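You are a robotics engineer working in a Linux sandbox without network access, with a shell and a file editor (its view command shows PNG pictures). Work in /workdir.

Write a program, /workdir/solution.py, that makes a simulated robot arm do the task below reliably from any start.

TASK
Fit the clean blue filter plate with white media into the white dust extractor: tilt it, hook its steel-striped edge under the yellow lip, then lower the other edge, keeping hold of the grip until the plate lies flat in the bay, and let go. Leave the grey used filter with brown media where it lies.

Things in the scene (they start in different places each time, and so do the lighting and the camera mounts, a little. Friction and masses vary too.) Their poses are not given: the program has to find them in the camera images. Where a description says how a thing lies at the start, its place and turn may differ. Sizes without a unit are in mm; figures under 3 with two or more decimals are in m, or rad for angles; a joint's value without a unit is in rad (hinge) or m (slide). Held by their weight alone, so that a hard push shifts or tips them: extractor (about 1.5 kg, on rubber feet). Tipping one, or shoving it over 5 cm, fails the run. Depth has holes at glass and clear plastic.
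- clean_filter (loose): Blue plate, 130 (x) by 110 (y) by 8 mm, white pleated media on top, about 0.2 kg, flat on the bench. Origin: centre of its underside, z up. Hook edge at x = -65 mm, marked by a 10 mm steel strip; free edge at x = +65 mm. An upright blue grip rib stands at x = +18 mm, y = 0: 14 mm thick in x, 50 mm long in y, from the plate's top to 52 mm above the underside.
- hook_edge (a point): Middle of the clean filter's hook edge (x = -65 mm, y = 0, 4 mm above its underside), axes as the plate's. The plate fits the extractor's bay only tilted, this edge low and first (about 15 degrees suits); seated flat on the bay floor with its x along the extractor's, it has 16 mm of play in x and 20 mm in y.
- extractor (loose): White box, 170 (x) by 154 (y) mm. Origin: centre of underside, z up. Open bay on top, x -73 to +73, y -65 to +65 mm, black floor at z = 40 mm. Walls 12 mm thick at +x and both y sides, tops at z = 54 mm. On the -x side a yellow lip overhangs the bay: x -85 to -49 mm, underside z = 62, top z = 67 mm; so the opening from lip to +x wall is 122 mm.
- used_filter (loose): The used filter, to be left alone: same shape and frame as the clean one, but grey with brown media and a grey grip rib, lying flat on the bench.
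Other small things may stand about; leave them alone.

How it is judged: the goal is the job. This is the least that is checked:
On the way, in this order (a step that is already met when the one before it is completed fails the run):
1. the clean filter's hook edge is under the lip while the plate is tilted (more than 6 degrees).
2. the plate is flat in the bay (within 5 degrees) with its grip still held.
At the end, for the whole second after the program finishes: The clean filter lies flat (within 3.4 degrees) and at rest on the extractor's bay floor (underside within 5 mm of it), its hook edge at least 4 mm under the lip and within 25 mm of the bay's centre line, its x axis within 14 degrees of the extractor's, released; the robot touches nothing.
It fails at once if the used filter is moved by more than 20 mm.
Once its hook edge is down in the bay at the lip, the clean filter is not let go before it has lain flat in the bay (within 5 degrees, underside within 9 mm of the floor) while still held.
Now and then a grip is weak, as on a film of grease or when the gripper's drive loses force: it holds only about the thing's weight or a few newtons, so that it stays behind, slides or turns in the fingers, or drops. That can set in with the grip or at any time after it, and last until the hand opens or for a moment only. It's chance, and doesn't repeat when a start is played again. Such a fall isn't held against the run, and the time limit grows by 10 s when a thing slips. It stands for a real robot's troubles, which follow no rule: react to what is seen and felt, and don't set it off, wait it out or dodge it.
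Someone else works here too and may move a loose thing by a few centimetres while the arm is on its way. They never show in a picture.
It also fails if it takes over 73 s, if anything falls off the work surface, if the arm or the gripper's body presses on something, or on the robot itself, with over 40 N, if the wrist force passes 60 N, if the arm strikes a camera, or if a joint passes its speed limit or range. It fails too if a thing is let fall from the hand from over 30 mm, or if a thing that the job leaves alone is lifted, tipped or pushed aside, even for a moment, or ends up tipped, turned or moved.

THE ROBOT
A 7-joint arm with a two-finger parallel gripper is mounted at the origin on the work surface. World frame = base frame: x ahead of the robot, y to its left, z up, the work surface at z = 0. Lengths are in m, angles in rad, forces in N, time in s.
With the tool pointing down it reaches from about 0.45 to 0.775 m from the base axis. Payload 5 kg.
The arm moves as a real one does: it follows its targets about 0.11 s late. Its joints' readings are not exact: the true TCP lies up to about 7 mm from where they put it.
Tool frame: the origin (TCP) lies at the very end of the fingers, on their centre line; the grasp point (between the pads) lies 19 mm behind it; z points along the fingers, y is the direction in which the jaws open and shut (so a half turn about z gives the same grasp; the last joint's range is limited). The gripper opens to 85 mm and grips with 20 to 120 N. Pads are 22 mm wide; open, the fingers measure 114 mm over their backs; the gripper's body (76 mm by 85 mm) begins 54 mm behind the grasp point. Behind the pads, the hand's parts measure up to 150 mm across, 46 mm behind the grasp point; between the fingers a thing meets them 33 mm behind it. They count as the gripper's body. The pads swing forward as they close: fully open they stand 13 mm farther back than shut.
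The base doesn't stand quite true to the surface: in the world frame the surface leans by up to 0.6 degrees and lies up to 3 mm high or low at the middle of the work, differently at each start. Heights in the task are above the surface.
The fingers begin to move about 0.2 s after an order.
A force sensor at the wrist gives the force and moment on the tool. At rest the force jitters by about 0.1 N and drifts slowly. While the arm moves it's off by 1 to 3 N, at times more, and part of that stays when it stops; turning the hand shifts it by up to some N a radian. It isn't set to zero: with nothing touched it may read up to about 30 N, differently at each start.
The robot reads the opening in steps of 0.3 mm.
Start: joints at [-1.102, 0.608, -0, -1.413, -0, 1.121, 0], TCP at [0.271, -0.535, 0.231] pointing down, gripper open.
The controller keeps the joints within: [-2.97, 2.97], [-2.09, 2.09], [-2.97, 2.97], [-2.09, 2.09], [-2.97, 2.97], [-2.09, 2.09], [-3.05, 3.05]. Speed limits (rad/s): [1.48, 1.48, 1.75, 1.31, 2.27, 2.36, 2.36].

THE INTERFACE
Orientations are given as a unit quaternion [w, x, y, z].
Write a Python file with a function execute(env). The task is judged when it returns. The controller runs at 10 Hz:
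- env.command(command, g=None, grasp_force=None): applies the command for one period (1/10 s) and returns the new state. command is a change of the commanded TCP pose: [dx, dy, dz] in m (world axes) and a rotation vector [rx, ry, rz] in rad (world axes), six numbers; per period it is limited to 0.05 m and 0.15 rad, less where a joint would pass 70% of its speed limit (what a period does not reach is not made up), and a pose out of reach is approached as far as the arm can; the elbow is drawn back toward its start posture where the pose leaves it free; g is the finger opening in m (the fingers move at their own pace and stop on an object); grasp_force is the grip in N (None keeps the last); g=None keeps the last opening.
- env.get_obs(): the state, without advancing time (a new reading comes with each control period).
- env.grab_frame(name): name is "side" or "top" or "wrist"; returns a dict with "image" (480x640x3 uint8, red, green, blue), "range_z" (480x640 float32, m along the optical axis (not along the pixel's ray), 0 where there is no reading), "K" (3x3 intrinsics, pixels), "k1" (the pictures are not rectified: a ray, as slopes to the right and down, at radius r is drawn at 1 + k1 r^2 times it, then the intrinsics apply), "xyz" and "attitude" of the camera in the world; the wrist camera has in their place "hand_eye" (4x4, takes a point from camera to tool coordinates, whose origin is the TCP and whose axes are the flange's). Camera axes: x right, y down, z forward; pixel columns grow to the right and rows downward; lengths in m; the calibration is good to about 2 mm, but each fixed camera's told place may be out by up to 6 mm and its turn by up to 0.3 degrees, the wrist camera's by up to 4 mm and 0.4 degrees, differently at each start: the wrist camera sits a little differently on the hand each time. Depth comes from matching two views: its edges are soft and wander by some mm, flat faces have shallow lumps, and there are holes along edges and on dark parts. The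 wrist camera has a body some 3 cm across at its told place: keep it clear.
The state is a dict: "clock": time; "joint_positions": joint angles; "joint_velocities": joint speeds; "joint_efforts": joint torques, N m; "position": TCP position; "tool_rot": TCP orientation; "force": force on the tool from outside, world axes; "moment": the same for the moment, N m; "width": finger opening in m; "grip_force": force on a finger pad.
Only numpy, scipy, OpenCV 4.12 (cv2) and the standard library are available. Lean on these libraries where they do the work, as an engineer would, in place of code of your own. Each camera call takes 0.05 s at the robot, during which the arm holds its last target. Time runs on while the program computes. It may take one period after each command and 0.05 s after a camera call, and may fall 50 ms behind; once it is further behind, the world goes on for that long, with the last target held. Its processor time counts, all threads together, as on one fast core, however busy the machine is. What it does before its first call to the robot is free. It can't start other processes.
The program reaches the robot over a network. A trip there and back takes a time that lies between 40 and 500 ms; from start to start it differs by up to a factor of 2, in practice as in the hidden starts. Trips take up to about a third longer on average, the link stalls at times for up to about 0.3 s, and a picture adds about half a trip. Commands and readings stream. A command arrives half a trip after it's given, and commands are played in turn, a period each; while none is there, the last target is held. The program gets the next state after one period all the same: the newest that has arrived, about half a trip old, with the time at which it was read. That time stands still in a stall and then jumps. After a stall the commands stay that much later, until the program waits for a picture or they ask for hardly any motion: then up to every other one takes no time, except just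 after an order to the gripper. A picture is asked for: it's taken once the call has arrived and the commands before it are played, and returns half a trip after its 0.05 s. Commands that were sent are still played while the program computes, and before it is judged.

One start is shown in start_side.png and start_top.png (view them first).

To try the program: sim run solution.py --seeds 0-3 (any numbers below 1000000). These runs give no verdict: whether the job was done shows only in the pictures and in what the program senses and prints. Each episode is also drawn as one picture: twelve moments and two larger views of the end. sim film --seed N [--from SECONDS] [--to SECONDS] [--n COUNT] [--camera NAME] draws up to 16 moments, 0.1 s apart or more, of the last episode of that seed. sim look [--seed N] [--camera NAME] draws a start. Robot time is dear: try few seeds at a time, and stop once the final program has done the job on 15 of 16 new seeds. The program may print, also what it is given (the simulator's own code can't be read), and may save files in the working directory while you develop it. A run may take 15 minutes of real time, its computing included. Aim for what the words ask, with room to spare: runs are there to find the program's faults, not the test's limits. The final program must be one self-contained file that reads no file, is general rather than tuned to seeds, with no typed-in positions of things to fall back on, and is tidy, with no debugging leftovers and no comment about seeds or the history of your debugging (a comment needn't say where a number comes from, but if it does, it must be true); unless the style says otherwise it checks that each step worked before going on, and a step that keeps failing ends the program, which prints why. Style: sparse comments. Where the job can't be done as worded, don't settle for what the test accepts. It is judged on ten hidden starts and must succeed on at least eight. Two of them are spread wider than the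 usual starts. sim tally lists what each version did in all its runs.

View /workdir/start_side.png

View /workdir/start_top.png

```bash
cd /workdir; ls -la; sim --help; sim run --help; sim look --help; sim film --help; nproc; python3 -c "import numpy,scipy,cv2;print(numpy.__version__,scipy.__version__,cv2.__version__)"; python3 -c "import matplotlib"
```

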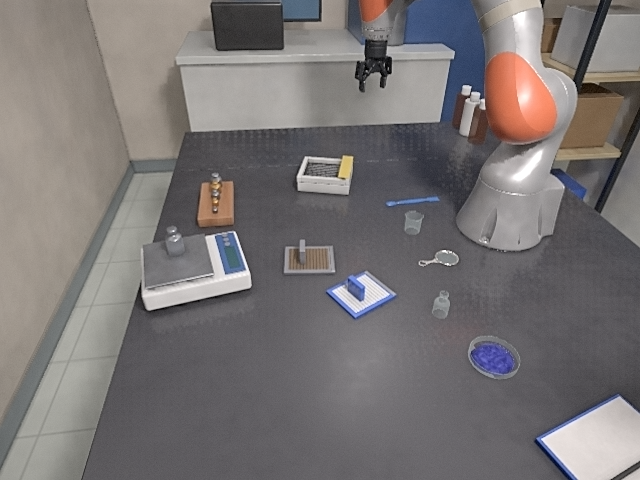

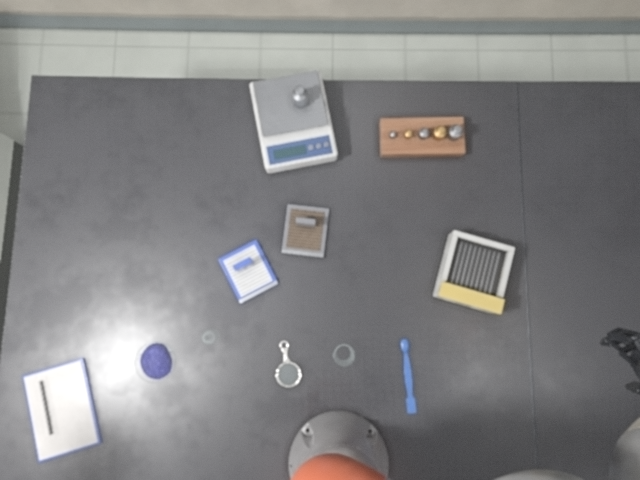

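```text
total 744
drwxr-xr-x  3 agent agent   4096 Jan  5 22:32 .
drwxr-xr-x 23 root  root    4096 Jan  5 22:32 ..
drwxr-xr-x  2 agent agent   4096 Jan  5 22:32 pics
-rw-r--r--  1 agent agent 407036 Jan  1  1970 start_side.png
-rw-r--r--  1 agent agent 338099 Jan  1  1970 start_top.png
usage: sim [-h] {run,look,film,tally} ...

positional arguments:
  {run,look,film,tally}

options:
  -h, --help            show this help message and exit
usage: sim run [-h] [--seeds SEEDS] [--film] program

positional arguments:
  program

options:
  -h, --help     show this help message and exit
  --seeds SEEDS
  --film
usage: sim look [-h] [--seed SEED] [--camera CAMERA]

options:
  -h, --help       show this help message and exit
  --seed SEED
  --camera CAMERA
usage: sim film [-h] [--seed SEED] [--from START] [--to STOP] [--n N]
                [--camera CAMERA]

options:
  -h, --help       show this help message and exit
  --seed SEED
  --from START
  --to STOP
  --n N
  --camera CAMERA
4
2.3.5 1.16.1 4.12.0
Traceback (most recent call last):
  File "<string>", line 1, in <module>
    import matplotlib
ModuleNotFoundError: No module named 'matplotlib'
```

```bash
cd /workdir; for s in 1 2 3 4 5 6 7 8 9 10 11 12; do sim look --seed $s --camera top; done; sim look --seed 1 --camera wrist; ls pics; sim tally
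```

```text
picture: /workdir/pics/look_1.png
picture: /workdir/pics/look_2.png
picture: /workdir/pics/look_3.png
picture: /workdir/pics/look_4.png
picture: /workdir/pics/look_5.png
picture: /workdir/pics/look_6.png
picture: /workdir/pics/look_7.png
picture: /workdir/pics/look_8.png
picture: /workdir/pics/look_9.png
picture: /workdir/pics/look_10.png
picture: /workdir/pics/look_11.png
picture: /workdir/pics/look_12.png
picture: /workdir/pics/look_13.png
look_1.png
look_10.png
look_11.png
look_12.png
look_13.png
look_2.png
look_3.png
look_4.png
look_5.png
look_6.png
look_7.png
look_8.png
look_9.png
no runs yet
```

```bash
cd /workdir; python3 -c "
import cv2,numpy as np
im=[cv2.imread(f'pics/look_{i}.png') for i in range(1,13)]
print(im[0].shape)
cv2.imwrite('m.png',np.vstack([np.hstack(im[i*3:i*3+3]) for i in range(4)]))"
```

View /workdir/m.png

View /workdir/pics/look_13.png

```text
(480, 640, 3)
```

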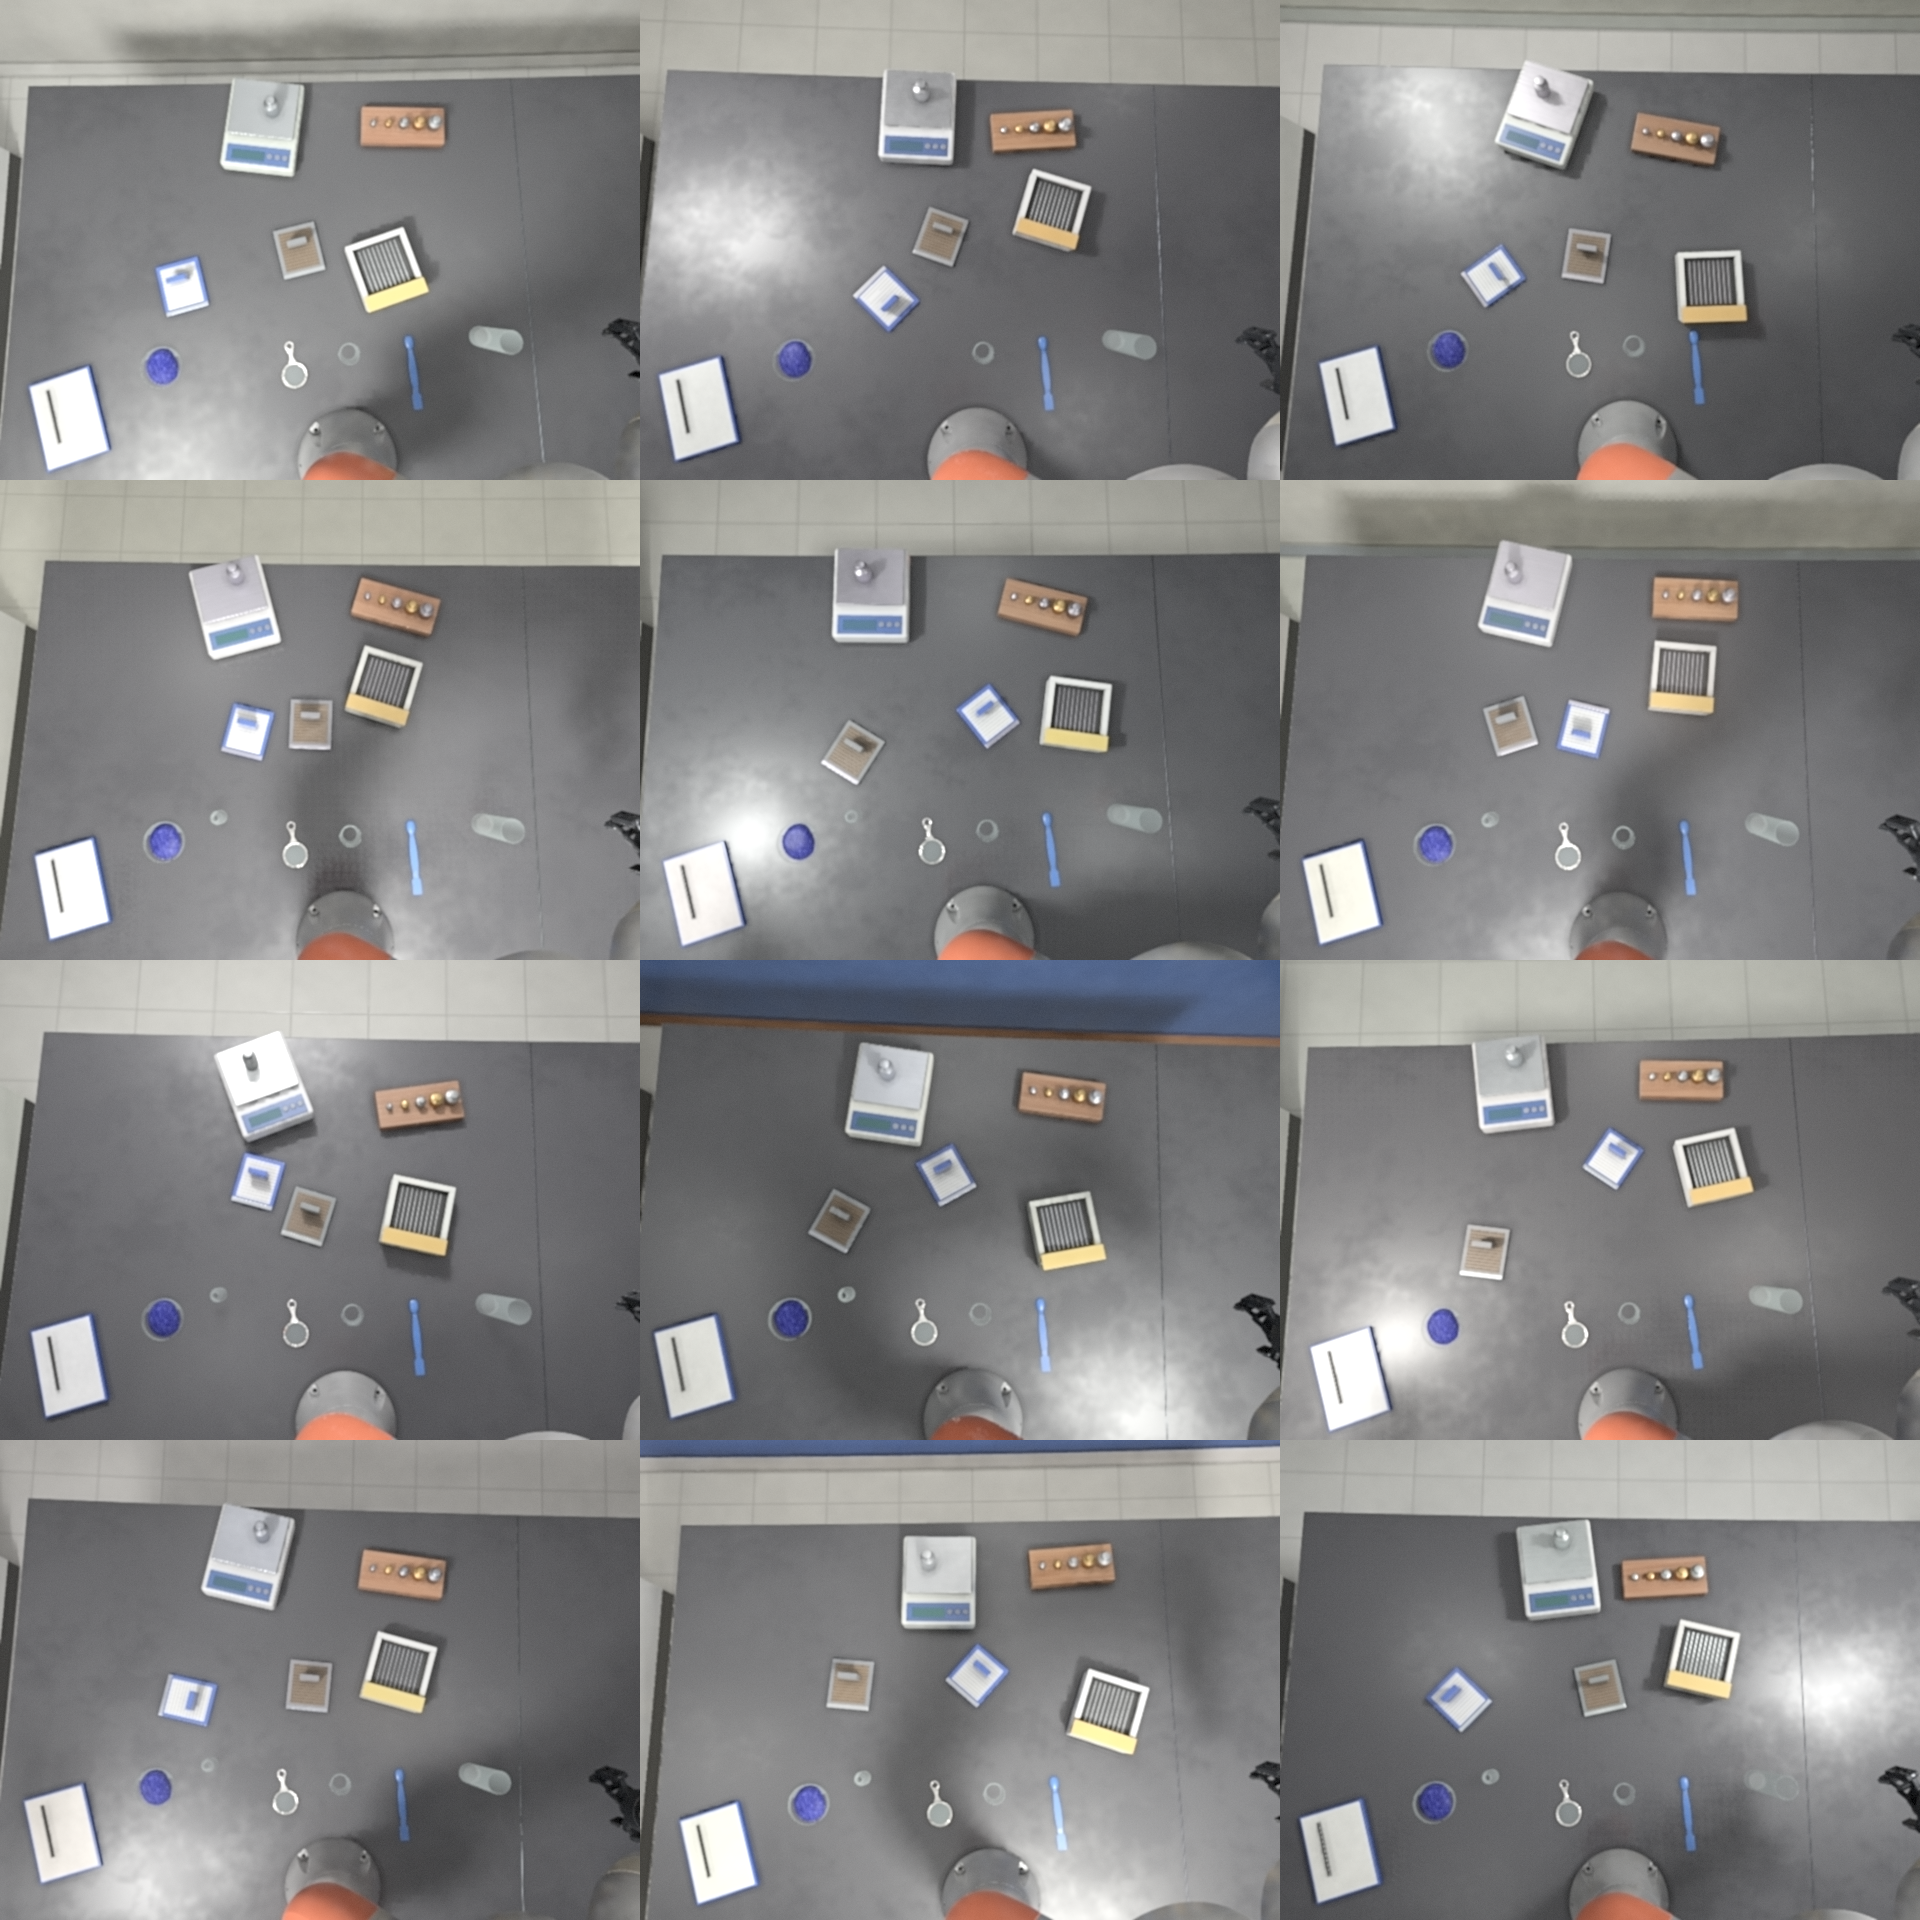

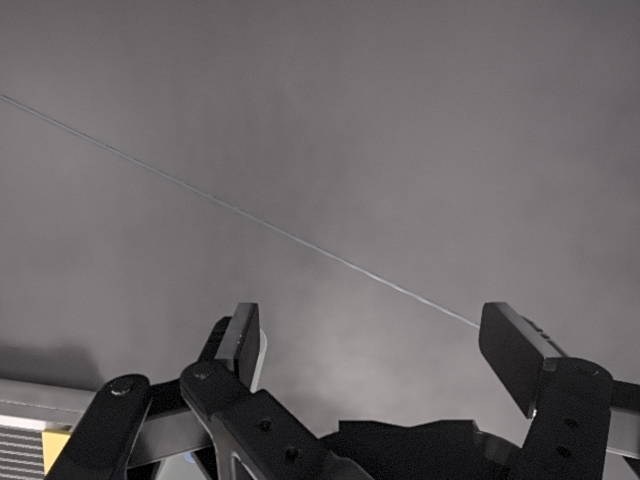

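```bash
cd /workdir; mkdir -p data; cat > probe.py <<'E'
import numpy as np, pickle, time
def execute(env):
    np.set_printoptions(precision=4,suppress=True)
    o=env.get_obs(); print(o)
    d={'obs':o}
    for n in ('top','side','wrist'):
        f=env.grab_frame(n); d[n]=f
        print(n,{k:v for k,v in f.items() if k not in('image','range_z')}, env.get_obs()['clock'])
    for i in range(5): print(env.command(np.zeros(6))['clock'])
    pickle.dump(d,open('data/probe_%d.pkl'%int(abs(o['force'][0])*1e4),'wb'))
E
sim run probe.py --seeds 1-2; ls data
```

```text
seed 1: ran (2.91 s)
  peaks (forces smoothed over 0.04 s; joint_speed as a share of its limit): {'wrist_N': 0.02, 'joint_speed': 0.0}
  printed:
    {'clock': 0.0, 'joint_positions': array([-1.102 ,  0.6078,  0.    , -1.4132,  0.    ,  1.1206, -0.    ]), 'joint_velocities': array([-0.0017,  0.0002,  0.0018,  0.0018,  0.0005,  0.0012,  0.0006]), 'joint_efforts': array([  0.4438, -57.9324,  -0.2473,  24.0838,  -0.6126,  -0.0315,
             0.0102]), 'position': array([ 0.2711, -0.5352,  0.2313]), 'tool_rot': array([-0.    ,  0.852 , -0.5235, -0.    ]), 'force': array([  1.7302, -11.1214,  -5.0329]), 'moment': array([ 0.0296,  0.0018, -0.0033]), 'grip_force': 0.0, 'width': 0.08526}
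    top {'K': array([[455.8806,   0.    , 321.4317],
           [  0.    , 455.8806, 240.2808],
           [  0.    ,   0.    ,   1.    ]]), 'k1': 0.025462045321924424, 'xyz': array([0.3802, 0.0603, 1.1909]), 'attitude': array([ 0.0485, -0.6983,  0.7126, -0.0474])} 0.2417
    side {'K': array([[435.4639,   0.    , 325.287 ],
           [  0.    , 435.4639, 246.1116],
           [  0.    ,   0.    ,   1.    ]]), 'k1': 0.005985367295366148, 'xyz': array([0.6663, 0.9876, 0.7089]), 'attitude': array([-0.0284,  0.066 ,  0.8872, -0.4558])} 0.5833
    wrist {'K': array([[375.6311,   0.    , 317.6318],
           [  0.    , 375.6311, 232.2886],
           [  0.    ,   0.    ,   1.    ]]), 'k1': -0.007767050651859338, 'hand_eye': array([[-0.001 , -0.9571, -0.2899,  0.0754],
           [ 1.    , -0.0007, -0.0013, -0.0233],
           [ 0.001 , -0.2899,  0.9571, -0.1422],
           [ 0.    ,  0.    ,  0.    ,  1.    ]])} 0.9167
    1.0167
    1.1167
    1.2167
    1.3167
    1.4167
seed 2: ran (2.75 s)
  peaks (forces smoothed over 0.04 s; joint_speed as a share of its limit): {'wrist_N': 0.04, 'joint_speed': 0.0}
  printed:
    {'clock': 0.0, 'joint_positions': array([-1.102 ,  0.6078,  0.    , -1.4132, -0.    ,  1.1206,  0.    ]), 'joint_velocities': array([ 0.0009,  0.0001,  0.0008, -0.0013,  0.0006,  0.0002,  0.    ]), 'joint_efforts': array([ -0.2742, -57.8682,  -0.6061,  24.0987,  -0.6513,  -0.0407,
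            -0.0018]), 'position': array([ 0.2711, -0.5352,  0.2313]), 'tool_rot': array([-0.    ,  0.852 , -0.5235, -0.    ]), 'force': array([ -0.4542,  -4.2273, -16.7519]), 'moment': array([ 0.1259, -0.2413,  0.0567]), 'grip_force': 0.0, 'width': 0.08526}
    top {'K': array([[455.8806,   0.    , 321.4317],
           [  0.    , 455.8806, 240.2808],
           [  0.    ,   0.    ,   1.    ]]), 'k1': 0.025462045321924424, 'xyz': array([0.3797, 0.0683, 1.1943]), 'attitude': array([-0.0431,  0.7109, -0.6997,  0.0565])} 0.2083
    side {'K': array([[435.4639,   0.    , 325.287 ],
           [  0.    , 435.4639, 246.1116],
           [  0.    ,   0.    ,   1.    ]]), 'k1': 0.005985367295366148, 'xyz': array([0.6555, 0.986 , 0.7385]), 'attitude': array([-0.0238,  0.0449,  0.8924, -0.4483])} 0.5
    wrist {'K': array([[375.6311,   0.    , 317.6318],
           [  0.    , 375.6311, 232.2886],
           [  0.    ,   0.    ,   1.    ]]), 'k1': -0.007767050651859338, 'hand_eye': array([[-0.001 , -0.9571, -0.2899,  0.0754],
           [ 1.    , -0.0007, -0.0013, -0.0233],
           [ 0.001 , -0.2899,  0.9571, -0.1422],
           [ 0.    ,  0.    ,  0.    ,  1.    ]])} 0.7917
    0.8917
    0.9917
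    1.0917
    1.1917
    1.2917
seed 1 drawn, picture: /workdir/pics/film_2_1.png
seed 2 drawn, picture: /workdir/pics/film_2_2.png
2 run
probe_17301.pkl
probe_4541.pkl
```

```bash
cd /workdir; cat > v.py <<'E'
import pickle,cv2,numpy as np
from scipy.spatial.transform import Rotation as R
rows=[]
for fn in ['17301','4541']:
    d=pickle.load(open(f'data/probe_{fn}.pkl','rb'));f=d['top']
    K=f['K'];u,v=np.meshgrid(np.arange(640),np.arange(480))
    x=(u-K[0,2])/K[0,0];y=(v-K[1,2])/K[1,1];s=1+f['k1']*(x*x+y*y)
    P=np.dstack([x/s,y/s,np.ones_like(x)])*f['range_z'][...,None]
    W=P@R.from_quat(f['attitude'],scalar_first=True).as_matrix().T+f['xyz']
    h=cv2.applyColorMap(np.clip((W[...,2]+.02)/.1*255,0,255).astype('u1'),cv2.COLORMAP_TURBO);h[f['range_z']==0]=0
    for a in (f['image'][...,::-1],h): rows.append(cv2.resize(a[160:340,130:470],None,fx=2.8,fy=2.8,interpolation=cv2.INTER_NEAREST))
cv2.imwrite('m.png',np.vstack([np.hstack(rows[:2]),np.hstack(rows[2:])]))
E
python3 v.py
```

View /workdir/m.png

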